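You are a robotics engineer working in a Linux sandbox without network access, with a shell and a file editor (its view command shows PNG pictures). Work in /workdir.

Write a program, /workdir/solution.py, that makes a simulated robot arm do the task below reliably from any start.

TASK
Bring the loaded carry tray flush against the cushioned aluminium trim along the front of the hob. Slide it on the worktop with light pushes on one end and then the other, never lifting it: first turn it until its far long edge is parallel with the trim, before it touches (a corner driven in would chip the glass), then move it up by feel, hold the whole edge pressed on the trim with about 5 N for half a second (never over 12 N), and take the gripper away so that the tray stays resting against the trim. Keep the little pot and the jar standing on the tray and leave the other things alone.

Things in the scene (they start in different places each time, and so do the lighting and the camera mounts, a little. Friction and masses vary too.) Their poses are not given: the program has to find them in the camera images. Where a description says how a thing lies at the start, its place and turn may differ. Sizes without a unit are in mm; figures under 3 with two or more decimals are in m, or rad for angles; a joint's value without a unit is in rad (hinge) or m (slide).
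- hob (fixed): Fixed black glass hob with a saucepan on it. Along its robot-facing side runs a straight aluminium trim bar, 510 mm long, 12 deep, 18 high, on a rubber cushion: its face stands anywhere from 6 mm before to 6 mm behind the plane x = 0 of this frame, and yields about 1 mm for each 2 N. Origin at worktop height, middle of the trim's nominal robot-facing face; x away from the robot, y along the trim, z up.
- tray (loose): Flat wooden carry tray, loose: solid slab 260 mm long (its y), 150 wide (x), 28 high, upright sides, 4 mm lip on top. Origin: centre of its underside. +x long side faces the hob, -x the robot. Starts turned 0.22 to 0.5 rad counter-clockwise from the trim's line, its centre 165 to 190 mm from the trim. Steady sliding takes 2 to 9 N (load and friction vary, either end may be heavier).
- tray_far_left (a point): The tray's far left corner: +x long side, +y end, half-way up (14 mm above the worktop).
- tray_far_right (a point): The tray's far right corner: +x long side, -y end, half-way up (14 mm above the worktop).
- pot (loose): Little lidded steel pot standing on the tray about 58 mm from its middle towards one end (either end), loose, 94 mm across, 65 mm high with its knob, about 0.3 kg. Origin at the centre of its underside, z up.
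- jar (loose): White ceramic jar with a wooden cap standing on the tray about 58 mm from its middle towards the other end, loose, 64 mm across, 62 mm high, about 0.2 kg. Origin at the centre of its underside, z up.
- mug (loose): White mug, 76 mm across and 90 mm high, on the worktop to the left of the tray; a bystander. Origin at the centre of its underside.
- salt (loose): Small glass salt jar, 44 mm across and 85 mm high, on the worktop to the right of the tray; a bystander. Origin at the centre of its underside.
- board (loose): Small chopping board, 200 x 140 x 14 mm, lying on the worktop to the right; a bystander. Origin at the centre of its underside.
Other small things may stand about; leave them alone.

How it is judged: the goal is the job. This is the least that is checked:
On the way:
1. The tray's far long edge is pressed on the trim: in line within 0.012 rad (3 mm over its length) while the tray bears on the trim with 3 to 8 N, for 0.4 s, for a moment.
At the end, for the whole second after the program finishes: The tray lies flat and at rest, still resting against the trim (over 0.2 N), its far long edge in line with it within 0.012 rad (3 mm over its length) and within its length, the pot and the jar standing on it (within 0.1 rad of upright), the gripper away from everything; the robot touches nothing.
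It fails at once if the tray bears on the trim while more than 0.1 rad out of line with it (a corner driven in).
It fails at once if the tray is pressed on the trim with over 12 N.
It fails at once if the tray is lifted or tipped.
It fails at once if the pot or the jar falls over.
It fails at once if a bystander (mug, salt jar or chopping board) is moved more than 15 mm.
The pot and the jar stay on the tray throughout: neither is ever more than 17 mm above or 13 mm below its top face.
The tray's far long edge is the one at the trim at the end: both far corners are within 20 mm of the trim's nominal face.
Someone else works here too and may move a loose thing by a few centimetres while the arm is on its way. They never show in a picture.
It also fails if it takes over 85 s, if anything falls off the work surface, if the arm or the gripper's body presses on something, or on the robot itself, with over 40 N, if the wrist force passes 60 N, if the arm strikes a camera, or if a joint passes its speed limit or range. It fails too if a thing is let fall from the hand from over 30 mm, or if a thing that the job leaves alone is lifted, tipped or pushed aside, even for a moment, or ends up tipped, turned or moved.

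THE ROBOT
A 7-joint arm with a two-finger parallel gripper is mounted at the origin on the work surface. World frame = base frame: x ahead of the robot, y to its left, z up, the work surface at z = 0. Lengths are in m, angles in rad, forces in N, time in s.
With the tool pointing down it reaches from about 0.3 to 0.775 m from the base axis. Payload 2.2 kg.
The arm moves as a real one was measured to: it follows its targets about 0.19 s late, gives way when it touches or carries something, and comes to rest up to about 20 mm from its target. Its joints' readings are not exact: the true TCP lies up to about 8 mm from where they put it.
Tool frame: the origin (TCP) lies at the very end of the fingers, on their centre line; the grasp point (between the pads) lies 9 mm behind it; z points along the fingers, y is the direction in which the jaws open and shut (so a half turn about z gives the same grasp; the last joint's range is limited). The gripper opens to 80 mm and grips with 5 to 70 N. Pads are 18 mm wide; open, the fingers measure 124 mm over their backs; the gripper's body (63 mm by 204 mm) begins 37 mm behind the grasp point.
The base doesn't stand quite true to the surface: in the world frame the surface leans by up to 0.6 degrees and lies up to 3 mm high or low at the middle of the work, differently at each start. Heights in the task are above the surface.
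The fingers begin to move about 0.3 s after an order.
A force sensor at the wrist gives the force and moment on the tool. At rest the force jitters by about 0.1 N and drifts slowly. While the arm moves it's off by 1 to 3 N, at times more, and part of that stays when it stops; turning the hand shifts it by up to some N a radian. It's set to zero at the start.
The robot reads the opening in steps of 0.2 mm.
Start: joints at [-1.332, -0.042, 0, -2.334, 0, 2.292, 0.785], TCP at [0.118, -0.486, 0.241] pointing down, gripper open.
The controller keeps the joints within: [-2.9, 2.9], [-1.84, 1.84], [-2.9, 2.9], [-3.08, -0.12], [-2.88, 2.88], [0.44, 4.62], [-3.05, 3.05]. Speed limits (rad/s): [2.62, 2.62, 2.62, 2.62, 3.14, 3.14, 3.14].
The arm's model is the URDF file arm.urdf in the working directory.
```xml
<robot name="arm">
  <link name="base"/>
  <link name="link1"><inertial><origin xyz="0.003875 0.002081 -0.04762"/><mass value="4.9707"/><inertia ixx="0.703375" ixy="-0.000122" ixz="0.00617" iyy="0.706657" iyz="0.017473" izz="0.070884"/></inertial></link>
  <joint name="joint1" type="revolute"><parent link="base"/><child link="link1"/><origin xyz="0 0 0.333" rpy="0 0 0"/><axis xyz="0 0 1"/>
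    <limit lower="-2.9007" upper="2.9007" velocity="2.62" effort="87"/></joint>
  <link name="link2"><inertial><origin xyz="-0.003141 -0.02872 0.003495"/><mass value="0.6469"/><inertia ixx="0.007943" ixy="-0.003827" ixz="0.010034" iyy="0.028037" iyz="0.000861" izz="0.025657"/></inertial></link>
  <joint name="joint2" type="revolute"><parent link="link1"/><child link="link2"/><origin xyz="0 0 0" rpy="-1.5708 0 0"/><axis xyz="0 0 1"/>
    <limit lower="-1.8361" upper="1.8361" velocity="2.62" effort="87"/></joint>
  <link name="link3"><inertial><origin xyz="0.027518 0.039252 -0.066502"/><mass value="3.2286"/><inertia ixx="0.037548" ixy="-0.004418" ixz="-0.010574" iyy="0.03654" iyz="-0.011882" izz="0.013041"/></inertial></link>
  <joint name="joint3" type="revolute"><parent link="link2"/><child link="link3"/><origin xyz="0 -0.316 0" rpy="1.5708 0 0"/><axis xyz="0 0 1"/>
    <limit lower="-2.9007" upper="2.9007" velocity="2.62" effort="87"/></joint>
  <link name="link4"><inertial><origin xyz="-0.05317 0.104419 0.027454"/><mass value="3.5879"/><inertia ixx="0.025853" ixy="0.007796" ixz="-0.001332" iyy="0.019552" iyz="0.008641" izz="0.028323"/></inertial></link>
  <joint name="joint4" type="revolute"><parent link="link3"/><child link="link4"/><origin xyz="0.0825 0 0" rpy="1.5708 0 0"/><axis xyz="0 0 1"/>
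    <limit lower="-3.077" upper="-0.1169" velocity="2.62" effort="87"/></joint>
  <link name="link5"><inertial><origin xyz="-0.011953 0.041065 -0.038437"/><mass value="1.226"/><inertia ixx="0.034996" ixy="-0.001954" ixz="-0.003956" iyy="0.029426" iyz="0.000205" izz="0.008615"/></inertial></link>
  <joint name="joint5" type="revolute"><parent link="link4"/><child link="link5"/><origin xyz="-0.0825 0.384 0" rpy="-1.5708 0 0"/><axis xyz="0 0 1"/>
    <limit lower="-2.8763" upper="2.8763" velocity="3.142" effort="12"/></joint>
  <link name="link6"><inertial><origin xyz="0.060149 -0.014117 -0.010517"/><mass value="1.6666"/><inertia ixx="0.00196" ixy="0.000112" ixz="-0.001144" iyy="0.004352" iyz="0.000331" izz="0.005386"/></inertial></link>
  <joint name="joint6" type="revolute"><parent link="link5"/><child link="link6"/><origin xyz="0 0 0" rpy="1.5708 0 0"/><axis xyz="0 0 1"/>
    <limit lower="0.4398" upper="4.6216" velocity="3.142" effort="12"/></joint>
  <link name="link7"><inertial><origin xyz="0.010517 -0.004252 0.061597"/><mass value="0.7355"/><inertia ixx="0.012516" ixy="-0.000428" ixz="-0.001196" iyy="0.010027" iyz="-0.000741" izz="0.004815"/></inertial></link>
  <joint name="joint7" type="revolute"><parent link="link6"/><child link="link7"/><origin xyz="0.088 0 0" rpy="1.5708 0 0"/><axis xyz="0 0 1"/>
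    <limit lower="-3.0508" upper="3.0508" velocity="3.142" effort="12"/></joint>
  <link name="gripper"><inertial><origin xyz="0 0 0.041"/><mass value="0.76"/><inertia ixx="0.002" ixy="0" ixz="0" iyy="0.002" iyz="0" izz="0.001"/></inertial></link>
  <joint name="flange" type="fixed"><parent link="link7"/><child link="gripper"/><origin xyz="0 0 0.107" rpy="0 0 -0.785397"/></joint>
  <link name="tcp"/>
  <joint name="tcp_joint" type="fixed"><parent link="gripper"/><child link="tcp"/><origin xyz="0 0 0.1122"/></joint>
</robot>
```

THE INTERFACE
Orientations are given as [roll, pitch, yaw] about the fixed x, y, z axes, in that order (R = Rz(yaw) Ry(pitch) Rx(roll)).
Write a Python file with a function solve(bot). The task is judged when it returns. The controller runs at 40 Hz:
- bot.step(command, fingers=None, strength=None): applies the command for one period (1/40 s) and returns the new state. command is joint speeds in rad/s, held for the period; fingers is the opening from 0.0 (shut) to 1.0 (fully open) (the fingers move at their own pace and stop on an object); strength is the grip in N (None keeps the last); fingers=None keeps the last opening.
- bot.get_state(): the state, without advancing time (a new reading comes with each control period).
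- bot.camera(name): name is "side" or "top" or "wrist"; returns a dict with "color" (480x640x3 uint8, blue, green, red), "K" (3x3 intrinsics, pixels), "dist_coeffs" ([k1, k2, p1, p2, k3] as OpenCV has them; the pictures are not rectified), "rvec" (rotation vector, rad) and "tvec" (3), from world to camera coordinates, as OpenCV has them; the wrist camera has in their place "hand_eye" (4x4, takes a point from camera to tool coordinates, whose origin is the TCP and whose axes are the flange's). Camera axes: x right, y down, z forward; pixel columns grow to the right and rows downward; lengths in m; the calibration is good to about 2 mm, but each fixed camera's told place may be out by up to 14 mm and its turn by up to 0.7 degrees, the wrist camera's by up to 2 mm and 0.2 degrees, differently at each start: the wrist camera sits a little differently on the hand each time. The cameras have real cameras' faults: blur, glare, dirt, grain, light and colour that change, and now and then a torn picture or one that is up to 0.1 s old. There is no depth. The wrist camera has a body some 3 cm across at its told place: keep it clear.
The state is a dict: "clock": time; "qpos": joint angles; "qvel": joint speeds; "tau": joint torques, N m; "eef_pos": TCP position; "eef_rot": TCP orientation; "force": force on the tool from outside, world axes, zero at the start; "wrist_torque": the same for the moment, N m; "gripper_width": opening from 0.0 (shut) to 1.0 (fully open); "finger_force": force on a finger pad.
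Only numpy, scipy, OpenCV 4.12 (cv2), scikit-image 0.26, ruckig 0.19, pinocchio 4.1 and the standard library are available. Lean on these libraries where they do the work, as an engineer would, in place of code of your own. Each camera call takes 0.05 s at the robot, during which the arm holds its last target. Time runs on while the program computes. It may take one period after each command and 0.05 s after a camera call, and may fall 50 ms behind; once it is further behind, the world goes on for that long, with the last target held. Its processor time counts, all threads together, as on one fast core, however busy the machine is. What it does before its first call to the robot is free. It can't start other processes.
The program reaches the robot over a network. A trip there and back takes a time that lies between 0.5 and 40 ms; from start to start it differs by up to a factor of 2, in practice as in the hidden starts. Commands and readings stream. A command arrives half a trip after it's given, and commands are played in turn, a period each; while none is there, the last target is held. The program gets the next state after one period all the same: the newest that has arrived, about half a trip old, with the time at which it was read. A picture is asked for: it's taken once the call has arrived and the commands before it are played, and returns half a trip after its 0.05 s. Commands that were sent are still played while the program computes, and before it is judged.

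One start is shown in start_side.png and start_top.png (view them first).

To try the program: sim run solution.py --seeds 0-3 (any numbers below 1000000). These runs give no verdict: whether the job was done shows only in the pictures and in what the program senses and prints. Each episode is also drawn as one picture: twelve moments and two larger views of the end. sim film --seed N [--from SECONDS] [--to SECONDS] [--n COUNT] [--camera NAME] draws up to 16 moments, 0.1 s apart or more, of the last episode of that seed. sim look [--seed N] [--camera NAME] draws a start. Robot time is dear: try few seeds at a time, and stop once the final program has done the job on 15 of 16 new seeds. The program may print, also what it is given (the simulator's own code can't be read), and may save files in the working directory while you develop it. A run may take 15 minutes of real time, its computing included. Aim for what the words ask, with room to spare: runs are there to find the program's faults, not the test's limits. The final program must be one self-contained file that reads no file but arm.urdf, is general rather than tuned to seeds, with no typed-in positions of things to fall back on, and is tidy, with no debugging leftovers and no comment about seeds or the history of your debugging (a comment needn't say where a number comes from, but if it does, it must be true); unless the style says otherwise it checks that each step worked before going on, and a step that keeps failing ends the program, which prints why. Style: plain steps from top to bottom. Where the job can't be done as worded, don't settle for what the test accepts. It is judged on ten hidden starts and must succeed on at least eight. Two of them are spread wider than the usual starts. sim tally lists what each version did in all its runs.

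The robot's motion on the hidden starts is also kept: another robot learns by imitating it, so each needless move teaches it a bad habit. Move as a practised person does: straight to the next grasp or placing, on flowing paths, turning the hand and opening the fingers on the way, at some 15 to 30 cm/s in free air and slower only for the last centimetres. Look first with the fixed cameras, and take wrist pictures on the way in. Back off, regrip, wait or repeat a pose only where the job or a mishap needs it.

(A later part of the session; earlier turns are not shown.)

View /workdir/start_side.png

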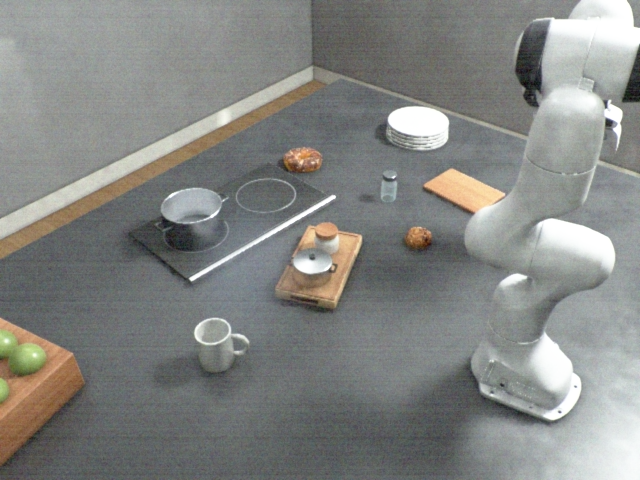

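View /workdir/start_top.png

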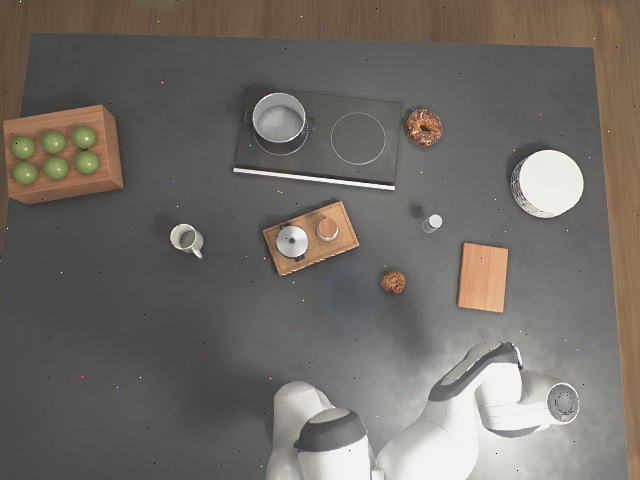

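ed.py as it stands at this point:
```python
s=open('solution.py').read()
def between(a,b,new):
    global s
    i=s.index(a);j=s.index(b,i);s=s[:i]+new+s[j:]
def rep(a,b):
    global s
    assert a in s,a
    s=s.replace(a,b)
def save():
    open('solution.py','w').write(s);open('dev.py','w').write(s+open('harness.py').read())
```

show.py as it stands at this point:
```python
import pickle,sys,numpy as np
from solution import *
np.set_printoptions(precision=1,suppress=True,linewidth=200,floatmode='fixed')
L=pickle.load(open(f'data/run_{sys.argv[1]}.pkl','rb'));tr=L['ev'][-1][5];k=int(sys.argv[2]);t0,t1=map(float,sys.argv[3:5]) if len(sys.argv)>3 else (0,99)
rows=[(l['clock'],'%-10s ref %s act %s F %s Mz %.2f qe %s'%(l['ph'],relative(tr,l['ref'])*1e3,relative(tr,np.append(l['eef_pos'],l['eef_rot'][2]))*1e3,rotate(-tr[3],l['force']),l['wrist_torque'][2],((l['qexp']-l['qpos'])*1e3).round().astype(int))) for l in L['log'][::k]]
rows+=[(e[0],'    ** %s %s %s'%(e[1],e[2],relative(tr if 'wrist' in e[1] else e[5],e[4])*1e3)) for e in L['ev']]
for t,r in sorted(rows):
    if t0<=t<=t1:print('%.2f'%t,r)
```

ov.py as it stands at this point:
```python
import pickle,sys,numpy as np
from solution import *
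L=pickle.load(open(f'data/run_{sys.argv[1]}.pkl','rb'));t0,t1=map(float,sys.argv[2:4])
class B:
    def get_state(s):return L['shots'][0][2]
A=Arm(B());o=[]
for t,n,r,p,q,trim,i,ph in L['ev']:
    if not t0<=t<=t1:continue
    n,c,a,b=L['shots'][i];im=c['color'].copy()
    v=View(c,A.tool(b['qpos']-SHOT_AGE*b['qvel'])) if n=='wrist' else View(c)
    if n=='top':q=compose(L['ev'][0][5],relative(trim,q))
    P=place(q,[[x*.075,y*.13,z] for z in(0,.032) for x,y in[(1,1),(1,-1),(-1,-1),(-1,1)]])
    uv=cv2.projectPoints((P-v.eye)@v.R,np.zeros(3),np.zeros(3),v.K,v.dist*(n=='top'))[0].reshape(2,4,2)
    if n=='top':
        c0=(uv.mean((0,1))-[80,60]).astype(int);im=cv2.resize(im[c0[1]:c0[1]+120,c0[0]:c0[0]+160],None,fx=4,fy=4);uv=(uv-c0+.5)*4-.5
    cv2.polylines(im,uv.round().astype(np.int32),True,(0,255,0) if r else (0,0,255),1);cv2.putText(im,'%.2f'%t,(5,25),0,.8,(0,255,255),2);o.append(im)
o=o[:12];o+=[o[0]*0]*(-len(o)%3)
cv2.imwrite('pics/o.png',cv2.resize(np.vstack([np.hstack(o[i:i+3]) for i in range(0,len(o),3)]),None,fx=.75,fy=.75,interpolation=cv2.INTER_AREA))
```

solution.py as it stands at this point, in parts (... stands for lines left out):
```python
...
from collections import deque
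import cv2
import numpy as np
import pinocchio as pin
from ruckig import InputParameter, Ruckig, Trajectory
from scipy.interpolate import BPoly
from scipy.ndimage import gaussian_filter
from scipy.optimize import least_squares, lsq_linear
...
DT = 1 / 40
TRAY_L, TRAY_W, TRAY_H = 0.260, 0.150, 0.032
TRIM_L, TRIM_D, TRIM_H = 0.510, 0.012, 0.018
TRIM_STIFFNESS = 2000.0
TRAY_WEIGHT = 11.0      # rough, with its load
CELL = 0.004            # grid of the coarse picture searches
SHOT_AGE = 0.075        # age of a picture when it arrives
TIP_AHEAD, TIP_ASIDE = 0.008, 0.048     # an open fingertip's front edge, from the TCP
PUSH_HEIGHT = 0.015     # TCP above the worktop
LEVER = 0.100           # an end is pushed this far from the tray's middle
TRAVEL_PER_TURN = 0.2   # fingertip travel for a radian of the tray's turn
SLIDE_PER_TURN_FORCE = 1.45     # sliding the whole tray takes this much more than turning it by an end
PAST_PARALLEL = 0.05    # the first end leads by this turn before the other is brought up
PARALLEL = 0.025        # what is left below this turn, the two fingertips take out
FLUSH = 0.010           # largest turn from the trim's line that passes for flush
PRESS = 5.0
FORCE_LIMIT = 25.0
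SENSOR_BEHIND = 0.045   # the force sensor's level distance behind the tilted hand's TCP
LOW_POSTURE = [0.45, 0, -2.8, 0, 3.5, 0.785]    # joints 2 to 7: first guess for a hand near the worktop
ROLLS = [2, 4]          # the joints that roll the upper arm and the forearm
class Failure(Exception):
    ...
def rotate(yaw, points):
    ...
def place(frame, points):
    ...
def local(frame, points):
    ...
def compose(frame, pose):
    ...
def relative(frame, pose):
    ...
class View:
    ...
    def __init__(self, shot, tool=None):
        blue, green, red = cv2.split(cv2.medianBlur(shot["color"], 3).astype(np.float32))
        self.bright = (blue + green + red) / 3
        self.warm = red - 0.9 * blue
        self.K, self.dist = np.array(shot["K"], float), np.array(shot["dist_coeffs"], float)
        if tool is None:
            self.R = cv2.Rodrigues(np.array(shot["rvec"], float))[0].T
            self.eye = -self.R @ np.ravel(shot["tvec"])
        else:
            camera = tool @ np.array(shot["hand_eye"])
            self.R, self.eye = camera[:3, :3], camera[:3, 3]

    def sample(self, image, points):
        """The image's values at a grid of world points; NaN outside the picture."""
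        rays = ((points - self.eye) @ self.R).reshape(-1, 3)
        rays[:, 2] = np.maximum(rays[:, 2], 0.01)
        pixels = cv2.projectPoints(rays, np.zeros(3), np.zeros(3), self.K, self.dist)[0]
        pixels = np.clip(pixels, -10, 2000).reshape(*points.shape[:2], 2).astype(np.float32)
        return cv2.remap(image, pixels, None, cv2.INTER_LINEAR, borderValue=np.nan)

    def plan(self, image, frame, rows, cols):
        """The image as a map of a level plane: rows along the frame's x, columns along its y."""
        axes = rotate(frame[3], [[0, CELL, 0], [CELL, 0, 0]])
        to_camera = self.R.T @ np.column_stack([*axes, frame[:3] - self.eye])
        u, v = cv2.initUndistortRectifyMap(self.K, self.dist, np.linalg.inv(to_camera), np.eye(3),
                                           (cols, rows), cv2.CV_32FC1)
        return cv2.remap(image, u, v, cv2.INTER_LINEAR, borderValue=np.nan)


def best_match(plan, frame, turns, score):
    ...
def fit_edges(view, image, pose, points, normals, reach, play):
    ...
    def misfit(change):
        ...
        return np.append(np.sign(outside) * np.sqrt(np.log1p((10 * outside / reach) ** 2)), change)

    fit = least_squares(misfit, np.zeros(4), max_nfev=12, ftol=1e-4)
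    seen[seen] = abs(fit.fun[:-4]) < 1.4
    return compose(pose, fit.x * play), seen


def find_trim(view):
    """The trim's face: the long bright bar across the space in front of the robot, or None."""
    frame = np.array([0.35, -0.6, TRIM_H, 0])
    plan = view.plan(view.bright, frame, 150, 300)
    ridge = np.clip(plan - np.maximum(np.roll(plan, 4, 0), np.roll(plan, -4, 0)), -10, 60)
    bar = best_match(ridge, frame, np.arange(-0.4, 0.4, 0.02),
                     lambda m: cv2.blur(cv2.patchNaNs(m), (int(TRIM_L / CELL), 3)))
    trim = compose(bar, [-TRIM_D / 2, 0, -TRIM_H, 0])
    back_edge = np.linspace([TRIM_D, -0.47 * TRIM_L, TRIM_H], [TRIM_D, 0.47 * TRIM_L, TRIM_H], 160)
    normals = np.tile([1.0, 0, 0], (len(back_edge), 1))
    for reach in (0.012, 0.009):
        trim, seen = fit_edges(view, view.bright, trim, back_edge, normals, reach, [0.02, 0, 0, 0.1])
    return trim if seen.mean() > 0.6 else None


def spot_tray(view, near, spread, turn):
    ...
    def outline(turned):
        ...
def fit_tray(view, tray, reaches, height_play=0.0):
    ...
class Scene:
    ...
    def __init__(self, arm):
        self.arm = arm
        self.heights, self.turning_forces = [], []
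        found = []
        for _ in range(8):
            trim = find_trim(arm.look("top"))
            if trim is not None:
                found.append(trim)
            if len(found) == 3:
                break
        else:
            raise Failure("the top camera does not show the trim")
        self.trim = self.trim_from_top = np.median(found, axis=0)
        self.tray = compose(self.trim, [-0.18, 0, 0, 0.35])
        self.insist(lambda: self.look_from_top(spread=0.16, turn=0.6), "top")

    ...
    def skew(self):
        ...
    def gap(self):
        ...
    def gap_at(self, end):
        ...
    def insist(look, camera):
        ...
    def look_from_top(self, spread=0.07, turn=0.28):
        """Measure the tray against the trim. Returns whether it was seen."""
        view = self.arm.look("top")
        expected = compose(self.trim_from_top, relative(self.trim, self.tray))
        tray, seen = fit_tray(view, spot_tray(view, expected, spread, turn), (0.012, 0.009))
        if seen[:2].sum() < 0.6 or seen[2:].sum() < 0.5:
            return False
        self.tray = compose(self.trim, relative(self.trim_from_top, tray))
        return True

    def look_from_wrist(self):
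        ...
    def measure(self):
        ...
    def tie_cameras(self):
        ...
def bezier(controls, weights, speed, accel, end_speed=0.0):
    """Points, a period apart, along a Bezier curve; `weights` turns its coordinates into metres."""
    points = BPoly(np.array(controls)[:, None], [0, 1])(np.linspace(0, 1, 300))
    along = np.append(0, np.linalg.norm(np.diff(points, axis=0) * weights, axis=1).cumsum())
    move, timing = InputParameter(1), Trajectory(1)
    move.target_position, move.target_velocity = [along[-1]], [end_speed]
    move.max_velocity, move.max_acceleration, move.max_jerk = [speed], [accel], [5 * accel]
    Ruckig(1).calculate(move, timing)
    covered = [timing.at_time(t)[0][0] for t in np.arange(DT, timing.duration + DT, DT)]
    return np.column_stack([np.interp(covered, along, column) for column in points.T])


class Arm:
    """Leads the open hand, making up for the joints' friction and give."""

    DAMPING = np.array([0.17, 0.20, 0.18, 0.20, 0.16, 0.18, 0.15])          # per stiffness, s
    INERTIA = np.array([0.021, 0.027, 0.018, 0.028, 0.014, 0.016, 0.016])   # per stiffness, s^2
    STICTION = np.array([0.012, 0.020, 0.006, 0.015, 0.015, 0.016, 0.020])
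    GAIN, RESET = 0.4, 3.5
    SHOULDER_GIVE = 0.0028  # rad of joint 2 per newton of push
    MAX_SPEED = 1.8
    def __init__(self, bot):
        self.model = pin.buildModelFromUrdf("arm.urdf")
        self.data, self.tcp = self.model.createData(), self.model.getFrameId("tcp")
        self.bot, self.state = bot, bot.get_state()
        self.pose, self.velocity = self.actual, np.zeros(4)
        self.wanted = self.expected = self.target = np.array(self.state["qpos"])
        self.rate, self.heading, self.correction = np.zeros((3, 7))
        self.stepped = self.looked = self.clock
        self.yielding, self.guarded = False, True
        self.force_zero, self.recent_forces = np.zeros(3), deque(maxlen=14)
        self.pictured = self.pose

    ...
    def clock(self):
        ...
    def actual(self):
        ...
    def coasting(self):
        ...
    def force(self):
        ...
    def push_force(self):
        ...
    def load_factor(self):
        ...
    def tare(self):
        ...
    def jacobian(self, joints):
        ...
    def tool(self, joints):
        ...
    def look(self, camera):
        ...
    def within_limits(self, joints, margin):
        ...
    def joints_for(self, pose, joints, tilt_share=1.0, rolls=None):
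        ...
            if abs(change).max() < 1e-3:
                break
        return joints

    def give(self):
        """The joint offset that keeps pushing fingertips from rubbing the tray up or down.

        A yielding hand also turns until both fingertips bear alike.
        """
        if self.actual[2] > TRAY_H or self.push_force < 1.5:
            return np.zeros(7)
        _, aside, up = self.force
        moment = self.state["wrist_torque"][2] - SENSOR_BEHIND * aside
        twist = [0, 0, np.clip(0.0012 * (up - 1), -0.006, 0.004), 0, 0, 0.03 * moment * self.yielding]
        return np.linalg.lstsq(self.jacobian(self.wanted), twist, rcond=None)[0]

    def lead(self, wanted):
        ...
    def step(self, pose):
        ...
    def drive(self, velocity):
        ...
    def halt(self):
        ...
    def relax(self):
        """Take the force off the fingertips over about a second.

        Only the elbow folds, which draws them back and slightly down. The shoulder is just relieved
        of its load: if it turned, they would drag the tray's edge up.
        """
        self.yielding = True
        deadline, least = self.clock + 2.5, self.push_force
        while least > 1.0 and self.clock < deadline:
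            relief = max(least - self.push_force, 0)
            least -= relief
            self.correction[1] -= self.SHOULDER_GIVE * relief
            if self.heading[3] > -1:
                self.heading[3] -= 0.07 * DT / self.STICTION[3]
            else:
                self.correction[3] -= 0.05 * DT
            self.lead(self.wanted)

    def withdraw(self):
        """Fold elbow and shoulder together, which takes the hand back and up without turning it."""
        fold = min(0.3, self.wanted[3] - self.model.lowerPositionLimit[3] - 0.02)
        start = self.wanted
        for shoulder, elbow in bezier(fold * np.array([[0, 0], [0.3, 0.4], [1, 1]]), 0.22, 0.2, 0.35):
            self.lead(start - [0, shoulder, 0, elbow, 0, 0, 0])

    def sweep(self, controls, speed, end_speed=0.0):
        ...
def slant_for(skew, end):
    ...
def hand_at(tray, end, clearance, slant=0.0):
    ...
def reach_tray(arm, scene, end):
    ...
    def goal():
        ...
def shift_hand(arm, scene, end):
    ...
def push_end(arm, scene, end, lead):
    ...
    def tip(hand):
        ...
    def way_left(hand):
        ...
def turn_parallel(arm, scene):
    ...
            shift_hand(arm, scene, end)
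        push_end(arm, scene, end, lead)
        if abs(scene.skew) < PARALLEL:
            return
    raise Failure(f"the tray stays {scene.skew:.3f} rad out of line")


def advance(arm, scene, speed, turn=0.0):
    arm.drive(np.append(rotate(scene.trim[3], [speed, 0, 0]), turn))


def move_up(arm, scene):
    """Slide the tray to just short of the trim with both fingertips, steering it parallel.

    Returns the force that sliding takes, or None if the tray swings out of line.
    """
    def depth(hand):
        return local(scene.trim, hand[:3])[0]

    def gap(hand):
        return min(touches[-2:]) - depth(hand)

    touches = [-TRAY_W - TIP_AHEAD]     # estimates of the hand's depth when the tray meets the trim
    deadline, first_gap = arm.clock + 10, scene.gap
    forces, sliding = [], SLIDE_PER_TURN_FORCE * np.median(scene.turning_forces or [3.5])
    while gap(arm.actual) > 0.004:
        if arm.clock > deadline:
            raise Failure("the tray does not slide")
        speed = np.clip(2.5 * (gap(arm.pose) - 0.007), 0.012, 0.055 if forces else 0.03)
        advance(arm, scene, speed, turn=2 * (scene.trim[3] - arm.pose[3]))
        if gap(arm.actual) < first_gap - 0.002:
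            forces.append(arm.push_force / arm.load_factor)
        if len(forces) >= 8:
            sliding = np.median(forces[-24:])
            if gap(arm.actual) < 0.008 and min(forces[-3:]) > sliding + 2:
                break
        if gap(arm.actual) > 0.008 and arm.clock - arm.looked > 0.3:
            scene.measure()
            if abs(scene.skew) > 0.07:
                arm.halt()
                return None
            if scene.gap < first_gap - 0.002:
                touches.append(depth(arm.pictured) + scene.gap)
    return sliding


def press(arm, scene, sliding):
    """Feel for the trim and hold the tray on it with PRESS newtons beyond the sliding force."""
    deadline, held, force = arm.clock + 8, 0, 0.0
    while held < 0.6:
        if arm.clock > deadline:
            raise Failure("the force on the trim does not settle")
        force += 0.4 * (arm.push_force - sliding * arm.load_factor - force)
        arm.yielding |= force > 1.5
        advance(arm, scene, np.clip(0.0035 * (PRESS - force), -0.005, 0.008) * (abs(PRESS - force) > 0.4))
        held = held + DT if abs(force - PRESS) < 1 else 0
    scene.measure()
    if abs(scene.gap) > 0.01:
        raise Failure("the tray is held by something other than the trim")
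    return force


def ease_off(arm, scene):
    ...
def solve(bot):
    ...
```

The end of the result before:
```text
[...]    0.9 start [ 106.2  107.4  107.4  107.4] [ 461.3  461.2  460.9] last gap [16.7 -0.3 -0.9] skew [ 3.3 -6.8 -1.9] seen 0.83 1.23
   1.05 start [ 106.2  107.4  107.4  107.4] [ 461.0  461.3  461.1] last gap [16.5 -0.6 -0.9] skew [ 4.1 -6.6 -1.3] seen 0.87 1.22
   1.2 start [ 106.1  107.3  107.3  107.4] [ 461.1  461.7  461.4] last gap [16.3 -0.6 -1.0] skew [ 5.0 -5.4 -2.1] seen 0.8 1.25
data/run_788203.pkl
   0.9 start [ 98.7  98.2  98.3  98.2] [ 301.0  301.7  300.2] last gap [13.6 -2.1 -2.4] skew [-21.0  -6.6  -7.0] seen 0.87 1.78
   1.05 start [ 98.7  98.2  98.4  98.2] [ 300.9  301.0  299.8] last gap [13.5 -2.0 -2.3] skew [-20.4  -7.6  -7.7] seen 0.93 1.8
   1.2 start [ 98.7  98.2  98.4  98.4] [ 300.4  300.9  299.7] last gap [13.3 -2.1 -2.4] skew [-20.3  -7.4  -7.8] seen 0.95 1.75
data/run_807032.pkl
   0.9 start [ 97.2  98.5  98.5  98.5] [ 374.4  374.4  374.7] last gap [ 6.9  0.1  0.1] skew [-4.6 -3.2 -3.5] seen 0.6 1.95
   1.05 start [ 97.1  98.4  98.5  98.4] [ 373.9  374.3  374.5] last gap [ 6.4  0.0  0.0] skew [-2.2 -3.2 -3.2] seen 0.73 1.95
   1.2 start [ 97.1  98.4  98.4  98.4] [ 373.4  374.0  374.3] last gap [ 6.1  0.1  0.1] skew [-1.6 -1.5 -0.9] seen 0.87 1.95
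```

```bash
cd /workdir; cat > e8.py <<'E'
from ed import *
between("        blue, green, red = cv2","        self.K, self.dist",'''        self.blue, self.green, self.red = cv2.split(cv2.medianBlur(shot["color"], 3).astype(np.float32))
        self.warm = self.red - self.blue
''')
rep("view.bright","view.green")
rep("    def plan(self",'''    def balance(self, points):
        """Reckon warmth from the colour seen at some world points."""
        ratio = np.nanmedian(self.sample(self.red, points) / (self.sample(self.blue, points) + 1))
        self.warm = self.red - np.clip(ratio, 0.8, 1.3) * self.blue

    def plan(self''')
rep('''        view = self.arm.look("top")
''','''        view = self.arm.look("top")
        view.balance(place(self.trim_from_top, trim_line(TRIM_D / 2))[None])
''')
rep("def find_trim(",'''def trim_line(depth):
    """Points along the trim's top, at some depth behind its face."""
    return np.linspace([depth, -0.47 * TRIM_L, TRIM_H], [depth, 0.47 * TRIM_L, TRIM_H], 160)


def find_trim(''')
between("    back_edge = np.lin","    normals = np.tile","    back_edge = trim_line(TRIM_D)\n")
rep("seen[:2].sum() < 0.6 or","seen[:2].sum() < 0.35 or")
rep("    GAIN, RESET = 0.4, 3.5\n","    GAIN, RESET = 0.4, np.array([3.5, 3.5, 3.5, 3.5, 4.5, 3.5, 5.0])\n")
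rep("0.03 * moment * self.yielding]","0.03 * (moment - self.lean) * self.yielding]")
rep("A yielding hand also turns until both fingertips bear alike.","A yielding hand also turns until the fingertips' forces differ only by the moment `lean`.")
rep("self.yielding, self.guarded = False, True","self.yielding, self.lean, self.guarded = False, 0.0, True")
rep("    SHOULDER_GIVE = 0.0028  # rad of joint 2 per newton of push\n","    SHOULDER_GIVE = 0.009   # rad per N m, joints 1 to 3\n")
rep("            self.correction[1] -= self.SHOULDER_GIVE * relief\n","            self.correction[:3] -= self.SHOULDER_GIVE * relief * levers\n")
rep("        self.yielding = True\n        deadline","        self.yielding, self.lean = True, 0.0\n        levers = rotate(self.pose[3], [1, 0, 0]) @ self.jacobian(self.wanted)[:3, :3]\n        deadline")
rep("        start = self.wanted\n","        start = self.wanted\n        self.correction[1] += 0.55 * self.STICTION[1] * (1 + self.heading[1])   # lets the elbow start first\n")
rep("[0.3, 0.4], [1, 1]","[0.22, 0.4], [1, 1]")
between("def advance(","def move_up",'''def advance(arm, scene, speed):
    """One period of pushing towards the trim, steering the tray parallel until the trim takes that over."""
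    turn = 0 if arm.yielding else 2.5 * (2 * scene.square_yaw - arm.pose[3] - arm.actual[3])
    arm.drive(np.append(rotate(scene.trim[3], [speed, 0, 0]), turn))


''')
rep("speed, turn=2 * (scene.trim[3] - arm.pose[3]))","speed)")
rep("                touches.append(depth(arm.pictured) + scene.gap)\n","""                touches.append(depth(arm.pictured) + scene.gap)
                offset = np.clip(arm.pictured[3] - scene.tray[3], -0.04, 0.04)
                scene.square_yaw += 0.7 * (scene.trim[3] + offset - scene.square_yaw)
""")
rep("    deadline, first_gap = arm.clock + 10, scene.gap\n","    deadline, first_gap = arm.clock + 10, scene.gap\n    scene.square_yaw = scene.trim[3]\n")
rep("        self.tray = compose(self.trim, [-0.18","        self.square_yaw = self.trim[3]      # the hand's yaw at which both fingertips hold the tray parallel\n        self.tray = compose(self.trim, [-0.18")
between("        held = held + DT","    if abs(scene.gap) > 0.01",'''        if abs(force - PRESS) > 1:
            since = arm.clock
        if arm.yielding and arm.clock - arm.looked > 0.35:
            scene.measure()
            arm.lean = np.clip(40 * scene.skew, -0.4, 0.4)      # bear harder on the end that lags
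    scene.measure()
''')
rep("deadline, held, force = arm.clock + 8, 0, 0.0\n    while held < 0.6:","deadline, since, force = arm.clock + 8, arm.clock, 0.0\n    while arm.clock - since < 0.55:")
rep("abs(scene.gap) > 0.01:","abs(scene.gap) > 0.015:")
save()
E
python3 e8.py; sim run dev.py --seeds 2 | tee o.txt; grep -q Done o.txt && sim run dev.py --seeds 0,3,12,13,14
```

```text
seed 2: ran (18.68 s)
  peaks (forces smoothed over 0.04 s; joint_speed as a share of its limit): {'wrist_N': 13.36, 'joint_speed': 0.31}
  printed:
     4.42 reach_tray [1.] skew 0.3021 gap 101.6  [-2.2 -2.3 -0.2] [-0.0106 -0.0016  0.      0.0025] [ 0.529 -0.037 -0.002  0.219]
     6.90 push_end   [1.   0.05] skew -0.0469 gap 68.2 
     8.28 shift_hand [-1.] skew -0.0591 gap 67.1 
     9.38 push_end   [-1.  0.] skew -0.0120 gap 63.0 
    10.49 shift_hand [0] skew -0.0049 gap 62.1 
    13.35 move_up    [] skew -0.0095 gap 11.7 6.27
    15.36 press      [6.27] skew 0.0025 gap -3.5 5.18
    16.10 ease_off   [] skew 0.0028 gap -3.2 1.0
    Done: pressed with 5.2 N; the tray rests 0.003 rad from the trim's line.
    tag 788203 start [-0.174 -0.029  0.     0.301]
    Fz -2.5 (shift_hand) .. 13.1  z min 1.9, max in contact 15.5
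    moved [ 0.  0. -2.  1.]
    F at mm 16:6.7/0.8 12:7.0/1.3 9:6.8/1.1 7:6.9/1.2 5:7.0/1.3 4:6.9/1.2 3:8.3/2.4 2:9.8/3.2 1:11.4/3.4 end 12.9/2.5
seed 2 drawn, picture: /workdir/pics/film_36_2.png
1 run
seed 0: ran (18.84 s)
  peaks (forces smoothed over 0.04 s; joint_speed as a share of its limit): {'wrist_N': 14.48, 'joint_speed': 0.36}
  printed:
     4.75 reach_tray [1.] skew 0.3723 gap 100.3  [3.8 4.8 4.9] [-0.0033  0.0152  0.      0.0663] [0.573 0.092 0.005 0.331]
     7.83 push_end   [1.   0.05] skew -0.0386 gap 58.5 
     9.22 shift_hand [-1.] skew -0.0439 gap 57.6 
    10.24 push_end   [-1.  0.] skew -0.0066 gap 53.5 
    11.35 shift_hand [0] skew -0.0007 gap 52.9 
    14.18 move_up    [] skew -0.0009 gap 11.5 4.75
    15.64 press      [4.75] skew -0.0041 gap 0.1 5.17
    16.26 ease_off   [] skew -0.0038 gap 0.1 1.0
    Done: pressed with 5.2 N; the tray rests 0.004 rad from the trim's line.
    tag 807032 start [-0.172  0.011  0.     0.374]
    Fz -2.6 (shift_hand) .. 12.5  z min 6.9, max in contact 21.1
    moved [ 2.  1.  5. -2.]
    F at mm 16:4.6/1.4 12:5.3/1.0 9:5.0/0.9 7:5.1/0.9 5:5.3/0.9 4:5.2/0.9 3:6.5/1.8 2:7.4/1.7 1:9.3/2.2 end 11.0/2.6
seed 3: ran (17.54 s, 0.07 s of it while the program computed)
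  peaks (forces smoothed over 0.04 s; joint_speed as a share of its limit): {'wrist_N': 16.66, 'joint_speed': 0.33}
  printed:
     4.41 reach_tray [1.] skew 0.4292 gap 106.3  [-3.  -0.7] [0.0032 0.018  0.     0.0284] [ 0.522  0.023 -0.002  0.471]
     7.57 push_end   [1.   0.05] skew -0.0471 gap 59.4 
     8.93 shift_hand [-1.] skew -0.0587 gap 58.1 
     9.84 push_end   [-1.  0.] skew -0.0111 gap 53.7 
    10.96 shift_hand [0] skew -0.0033 gap 53.5 
    13.48 move_up    [] skew 0.0053 gap 12.8 5.4
    15.41 press      [5.4] skew 0.0070 gap -0.5 5.21
    16.02 ease_off   [] skew 0.0071 gap -0.6 1.0
    Done: pressed with 5.2 N; the tray rests 0.007 rad from the trim's line.
    Traceback (most recent call last):
      File "/workdir/dev.py", line 726, in solve
        try:_solve(_B(bot))
            ~~~~~~^^^^^^^^^
      File "/workdir/dev.py", line 693, in solve
        arm.withdraw()
        ~~~~~~~~~~~~^^
      File "/workdir/dev.py", line 477, in withdraw
        self.lead(start - [0, shoulder, 0, elbow, 0, 0, 0])
        ~~~~~~~~~^^^^^^^^^^^^^^^^^^^^^^^^^^^^^^^^^^^^^^^^^^
      File "/workdir/dev.py", line 709, in _s
        try:_step(self,pose)
            ~~~~~^^^^^^^^^^^
      File "/workdir/dev.py", line 434, in lead
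        raise Failure("the hand is blocked")
    program.Failure: the hand is blocked
    
    tag 369734 start [-0.175 -0.004  0.     0.429]
    Fz -3.1 (shift_hand) .. 8.6  z min 0.4, max in contact 15.6
    moved [ 0.  0. -2.  0.]
    F at mm 16:6.2/1.1 12:5.7/0.5 9:6.1/1.0 7:5.8/0.4 5:6.0/1.0 4:6.1/1.2 3:6.8/1.2 2:8.0/1.4 1:9.6/1.7 end 12.2/3.0
seed 12: ran (19.02 s)
  peaks (forces smoothed over 0.04 s; joint_speed as a share of its limit): {'wrist_N': 11.89, 'joint_speed': 0.39}
  printed:
     4.61 reach_tray [1.] skew 0.4765 gap 116.5  [-1.8  1.4  2.1  4.8] [0.0054 0.0023 0.     0.0312] [0.455 0.119 0.002 0.436]
     7.82 push_end   [1.   0.05] skew -0.0455 gap 64.0 
     9.18 shift_hand [-1.] skew -0.0557 gap 63.0 
    10.07 push_end   [-1.  0.] skew -0.0054 gap 58.7 
    11.18 shift_hand [0] skew -0.0022 gap 58.4 
    13.96 move_up    [] skew -0.0057 gap 9.4 5.31
    15.63 press      [5.31] skew 0.0019 gap -0.6 4.87
    16.43 ease_off   [] skew 0.0019 gap -0.5 1.0
    Done: pressed with 4.9 N; the tray rests 0.002 rad from the trim's line.
    tag 377332 start [-0.183  0.016  0.     0.476]
    Fz -2.4 (push_end) .. 5.1  z min 3.3, max in contact 17.6
    moved [-0. -0.  2.  1.]
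    F at mm 16:5.5/0.3 12:6.1/1.8 9:5.7/0.8 7:5.4/0.6 5:5.1/0.4 4:5.1/0.5 3:6.7/2.0 2:7.5/2.5 1:10.4/3.2 end 11.1/1.5
seed 13: ran (19.02 s, 0.05 s of it while the program computed)
  peaks (forces smoothed over 0.04 s; joint_speed as a share of its limit): {'wrist_N': 16.05, 'joint_speed': 0.34}
  printed:
     4.63 reach_tray [1.] skew 0.4743 gap 95.1  [-1.1 -0.2  2.6] [-0.0087 -0.003   0.      0.0303] [ 0.566  0.046 -0.     0.454]
     7.86 push_end   [1.   0.05] skew -0.0429 gap 54.9 
     9.27 shift_hand [-1.] skew -0.0534 gap 53.7 
    10.22 push_end   [-1.  0.] skew -0.0069 gap 49.5 
    11.32 shift_hand [0] skew -0.0024 gap 49.3 
    13.81 move_up    [] skew -0.0007 gap 11.0 5.0
    15.68 press      [5.] skew 0.0040 gap -2.0 5.18
    16.39 ease_off   [] skew 0.0031 gap -2.1 1.0
    Done: pressed with 5.2 N; the tray rests 0.003 rad from the trim's line.
    tag 037945 start [-0.162  0.009  0.     0.474]
    Fz -2.2 (move_up) .. 16.5  z min 2.8, max in contact 16.9
    moved [-0. -0. -0.  0.]
    F at mm 16:5.5/1.2 12:5.4/1.1 9:5.5/0.9 7:5.4/1.0 5:5.6/1.0 4:5.8/1.2 3:6.7/1.5 2:8.1/1.7 1:9.9/2.3 end 11.1/1.9
seed 14: ran (19.02 s)
  peaks (forces smoothed over 0.04 s; joint_speed as a share of its limit): {'wrist_N': 16.89, 'joint_speed': 0.32}
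  printed:
     4.56 reach_tray [1.] skew 0.3479 gap 107.9  [-2.6 -0.6  2.2] [ 0.0079 -0.007   0.      0.0165] [ 0.533  0.055 -0.001  0.449]
     7.25 push_end   [1.   0.05] skew -0.0407 gap 69.6 
     8.64 shift_hand [-1.] skew -0.0520 gap 69.4 
     9.65 push_end   [-1.  0.] skew -0.0130 gap 64.7 
    10.77 shift_hand [0] skew -0.0055 gap 64.1 
    13.70 move_up    [] skew -0.0040 gap 12.0 7.37
    15.70 press      [7.37] skew -0.0066 gap -1.0 5.23
    16.44 ease_off   [] skew -0.0082 gap -1.0 1.0
    Done: pressed with 5.2 N; the tray rests 0.008 rad from the trim's line.
    tag 391922 start [-0.178  0.024  0.     0.348]
    Fz -3.0 (shift_hand) .. 16.7  z min 2.9, max in contact 17.2
    moved [ 0. -0. -1.  0.]
    F at mm 16:7.8/0.9 12:8.0/0.9 9:8.1/1.0 7:8.0/1.0 5:8.0/1.0 4:7.9/1.2 3:9.1/2.0 2:10.4/2.4 1:12.8/3.0 end 14.3/2.6
seed 0 drawn, picture: /workdir/pics/film_41_0.png
seed 3 drawn, picture: /workdir/pics/film_41_3.png
seed 12 drawn, picture: /workdir/pics/film_41_12.png
seed 13 drawn, picture: /workdir/pics/film_41_13.png
seed 14 drawn, picture: /workdir/pics/film_41_14.png
5 run
```

```bash
cd /workdir; python3 show.py 391922 3 14.5 17.5; python3 show.py 807032 100 0 5; python3 show.py 788203 100 0 5;  python3 ov.py 788203 2 4.4; cp pics/o.png pics/o2.png; python3 ov.py 807032 3.2 4.8
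```

View /workdir/pics/o.png

View /workdir/pics/o2.png

```text
14.56     ** look_from_top True [-75.6  24.7  -0.6  -7.1]
14.58 press      ref [-152.3   27.2   14.4    3.9] act [-156.0   26.9   14.6    2.3] F [-11.8  -1.4   2.3] Mz -0.39 qe [ 2  5 -1  7  2  4 -2]
14.66 press      ref [-151.7   27.2   14.4    3.9] act [-155.8   27.0   14.6   -0.2] F [-11.9  -1.4   2.8] Mz -0.30 qe [ 2  6 -1  7  2  5 -4]
14.73 press      ref [-151.1   27.2   14.4    3.9] act [-155.7   27.0   14.6   -0.1] F [-12.3  -1.7   2.9] Mz -0.34 qe [ 2  7 -1  8  2  5 -4]
14.81 press      ref [-150.5   27.2   14.4    3.9] act [-155.5   27.0   14.6   -0.2] F [-12.6  -1.7   2.8] Mz -0.36 qe [ 2  7 -1  9  2  4 -4]
14.88 press      ref [-150.0   27.2   14.4    3.9] act [-155.3   27.0   14.7   -0.2] F [-12.8  -1.9   3.1] Mz -0.37 qe [ 2  8 -1 10  2  5 -4]
14.97     ** look_from_top True [-74.5  24.8  -0.6  -5.9]
15.03 press      ref [-149.6   27.2   14.4    3.9] act [-155.0   27.0   14.7   -0.2] F [-13.9  -2.1   3.8] Mz -0.42 qe [ 2  9 -1 12  2  6 -4]
15.10 press      ref [-149.3   27.2   14.4    3.9] act [-154.9   27.0   14.7   -0.2] F [-14.2  -2.2   3.7] Mz -0.43 qe [ 2 10 -1 13  2  6 -4]
15.18 press      ref [-149.0   27.2   14.4    3.9] act [-154.8   27.0   14.7   -0.2] F [-14.2  -2.3   3.7] Mz -0.44 qe [ 2 10 -1 13  2  7 -4]
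15.25 press      ref [-148.8   27.2   14.4    3.9] act [-154.7   27.0   14.7   -0.1] F [-14.5  -2.3   3.7] Mz -0.44 qe [ 2 10 -1 14  2  7 -4]
15.32 press      ref [-148.7   27.2   14.4    3.9] act [-154.6   27.0   14.7   -0.1] F [-14.2  -2.2   3.3] Mz -0.46 qe [ 2 11 -1 14  2  8 -4]
15.41     ** look_from_top True [-73.9  24.8  -0.6  -7.4]
15.46 press      ref [-148.7   27.2   14.4    3.9] act [-154.5   26.9   14.8   -0.2] F [-14.3  -2.3   2.9] Mz -0.45 qe [ 2 12 -1 14  2 10 -4]
15.53 press      ref [-148.7   27.2   14.4    3.9] act [-154.5   27.0   14.8   -0.1] F [-14.3  -2.3   3.0] Mz -0.46 qe [ 2 12 -1 15  2 11 -4]
15.61 press      ref [-148.6   27.2   14.4    3.9] act [-154.5   27.0   14.8   -0.2] F [-14.4  -2.3   2.6] Mz -0.46 qe [ 2 12 -1 15  2 10 -4]
15.70     ** look_from_top True [-74.0  24.8  -0.6  -6.6]
15.75 ease_off   ref [-148.6   27.2   14.4    3.9] act [-154.4   27.0   14.8   -0.2] F [-14.3  -2.4   2.3] Mz -0.45 qe [ 2 12 -1 15  2 11 -4]
15.82 ease_off   ref [-148.6   27.2   14.4    3.9] act [-154.5   27.0   14.8   -0.9] F [-13.7  -2.3   2.4] Mz -0.38 qe [ 2 12 -1 15  2 11 -5]
15.90 ease_off   ref [-148.6   27.2   14.4    3.9] act [-154.5   27.0   14.8   -2.1] F [-12.5  -2.1   2.3] Mz -0.27 qe [ 2 12 -1 15  2 11 -6]
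15.97 ease_off   ref [-148.6   27.2   14.4    3.9] act [-154.6   27.0   14.7   -2.4] F [-10.7  -2.0   2.4] Mz -0.24 qe [ 2 12 -1 15  2 12 -6]
16.05 ease_off   ref [-148.6   27.2   14.4    3.9] act [-154.7   27.0   14.6   -2.3] F [-9.2 -2.0  3.0] Mz -0.21 qe [ 2 12 -1 15  2 13 -6]
16.12 ease_off   ref [-148.6   27.2   14.4    3.9] act [-154.9   27.0   14.4   -2.4] F [-7.8 -2.0  3.5] Mz -0.18 qe [ 2 12 -1 15  2 14 -6]
16.20 ease_off   ref [-148.6   27.2   14.4    3.9] act [-155.1   27.0   14.2   -2.4] F [-5.9 -1.4  4.0] Mz -0.16 qe [ 2 12 -1 15  2 15 -6]
16.27 ease_off   ref [-148.6   27.2   14.4    3.9] act [-155.3   27.0   14.0   -2.4] F [-3.7 -0.9  2.7] Mz -0.07 qe [ 2 12 -1 15  2 16 -6]
16.35 ease_off   ref [-148.6   27.2   14.4    3.9] act [-155.8   27.3   13.5   -2.1] F [-0.1 -0.5  0.4] Mz -0.03 qe [ 2 12 -2 15  2 18 -6]
16.44     ** look_from_top True [-74.0  24.7  -0.6  -8.2]
16.49 ease_off   ref [-148.7   27.2   14.4    3.9] act [-159.1   29.0    8.3   -0.3] F [-0.2  0.2  0.3] Mz 0.00 qe [ 2  3 -4 15  2 21 -6]
16.57 ease_off   ref [-149.5   27.2   14.4    3.9] act [-162.2   29.5    2.9    0.3] F [ 3.6 -0.5 16.1] Mz 0.36 qe [ 2 -6 -5 14  2 21 -6]
16.64 ease_off   ref [-151.9   27.2   14.4    3.8] act [-161.3   29.6    3.4    0.1] F [-1.8  0.0  8.6] Mz -0.10 qe [ 2 -7 -5 13  2 17 -6]
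16.72 ease_off   ref [-156.6   27.1   14.9    3.8] act [-161.0   29.6    3.8   -0.4] F [-1.9 -0.1  4.5] Mz -0.13 qe [ 2 -8 -5 12  1 17 -7]
16.79 ease_off   ref [-163.1   27.1   16.4    3.7] act [-160.5   29.6    4.7   -0.8] F [-0.1  0.2 -0.2] Mz -0.00 qe [ 2 -8 -5  8  1 17 -7]
16.87 ease_off   ref [-171.1   27.0   19.6    3.5] act [-159.6   29.6    6.3   -0.9] F [ 0.3 -0.3  0.3] Mz 0.01 qe [  2 -11  -5   0   1  17  -7]
16.94 ease_off   ref [-179.7   27.0   24.9    3.4] act [-160.5   29.6    7.5   -0.9] F [ 1.4 -0.2  0.2] Mz -0.02 qe [  2 -15  -5  -9   1  17  -7]
17.02 ease_off   ref [-188.3   27.0   32.1    3.2] act [-165.1   29.6    7.9   -0.8] F [ 0.6  0.6 -0.0] Mz -0.02 qe [  2 -21  -5 -14   1  17  -7]
17.09 ease_off   ref [-196.3   26.9   40.6    3.0] act [-172.6   29.5    9.4   -0.8] F [ 0.5  0.1 -0.9] Mz -0.02 qe [  2 -26  -5 -16   1  17  -7]
17.17 ease_off   ref [-203.6   26.9   49.5    2.8] act [-181.1   29.4   13.2   -0.9] F [ 0.1  0.1 -0.7] Mz -0.00 qe [  2 -29  -5 -17   1  17  -7]
17.24 ease_off   ref [-209.7   26.9   58.1    2.7] act [-189.2   29.3   19.9   -0.9] F [-0.1  0.6 -1.0] Mz -0.00 qe [  2 -29  -5 -17   1  17  -7]
17.32 ease_off   ref [-214.6   26.9   65.3    2.5] act [-196.5   29.2   29.0   -1.0] F [-0.6  0.5 -1.1] Mz -0.00 qe [  2 -27  -5 -17   1  17  -7]
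17.39 ease_off   ref [-218.3   26.9   70.9    2.4] act [-203.1   29.2   39.2   -1.0] F [0.6 0.6 0.1] Mz -0.01 qe [  2 -23  -5 -17   1  17  -7]
17.47 ease_off   ref [-220.7   26.9   74.8    2.4] act [-209.2   29.2   49.0   -1.1] F [ 0.3  0.3 -0.2] Mz 0.01 qe [  2 -19  -5 -16   1  17  -7]
0.24     ** look_from_top True [-172.2   10.5    0.0  374.0]
0.27 reach_tray ref [ -601.1  -584.5   237.4 -1290.9] act [ -601.1  -584.5   237.4 -1290.7] F [-0.0 -0.1 -0.0] Mz -0.01 qe [0 0 0 0 0 0 0]
2.77 reach_tray ref [-271.2 -113.8  223.4 -200.3] act [-282.1 -157.9  229.1 -285.4] F [-0.0  0.9 -1.3] Mz 0.01 qe [-17 -12   1  12  -1 -13   3]
2.83     ** look_from_wrist True [-178.0    0.5    0.0  339.9]
3.12     ** look_from_wrist True [-174.2   -0.2    3.8  336.9]
3.41     ** look_from_wrist True [-173.3    2.1    4.3  339.3]
3.70     ** look_from_wrist True [-172.4    6.5    4.8  345.6]
3.99     ** look_from_wrist True [-171.6    9.3    4.8  347.8]
4.28     ** look_from_wrist True [-171.3   10.7    4.8  345.4]
4.69     ** look_from_wrist True [-170.2   11.1    4.8  372.3]
4.75     ** look_from_top True [-170.2   11.1    4.8  372.3]
0.24     ** look_from_top True [-173.7  -28.8    0.0  300.8]
0.27 reach_tray ref [ -545.5  -509.7   237.4 -1248.6] act [ -545.5  -509.7   237.4 -1248.6] F [ 0.0 -0.1  0.1] Mz -0.01 qe [0 0 0 0 0 0 0]
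2.46     ** look_from_wrist True [-180.2  -38.1    0.0  309.8]
2.74     ** look_from_wrist True [-175.9  -39.0   -2.2  307.3]
2.89 reach_tray ref [-280.1  -65.0  178.1   -8.2] act [-269.5  -94.6  205.3  -70.9] F [-0.6  0.4 -0.2] Mz 0.01 qe [ -1   0  -3  17  -2 -11   7]
3.03     ** look_from_wrist True [-174.8  -35.5   -2.2  314.9]
3.33     ** look_from_wrist True [-173.6  -31.2   -2.2  319.6]
3.61     ** look_from_wrist True [-173.6  -28.2   -2.2  305.8]
3.90     ** look_from_wrist True [-171.8  -28.2   -2.2  304.0]
4.37     ** look_from_wrist True [-173.2  -28.7   -2.2  302.1]
4.42     ** look_from_top True [-173.2  -28.7   -2.2  302.1]
4.82     ** look_from_top True [-173.3  -28.6   -2.2  299.9]
```

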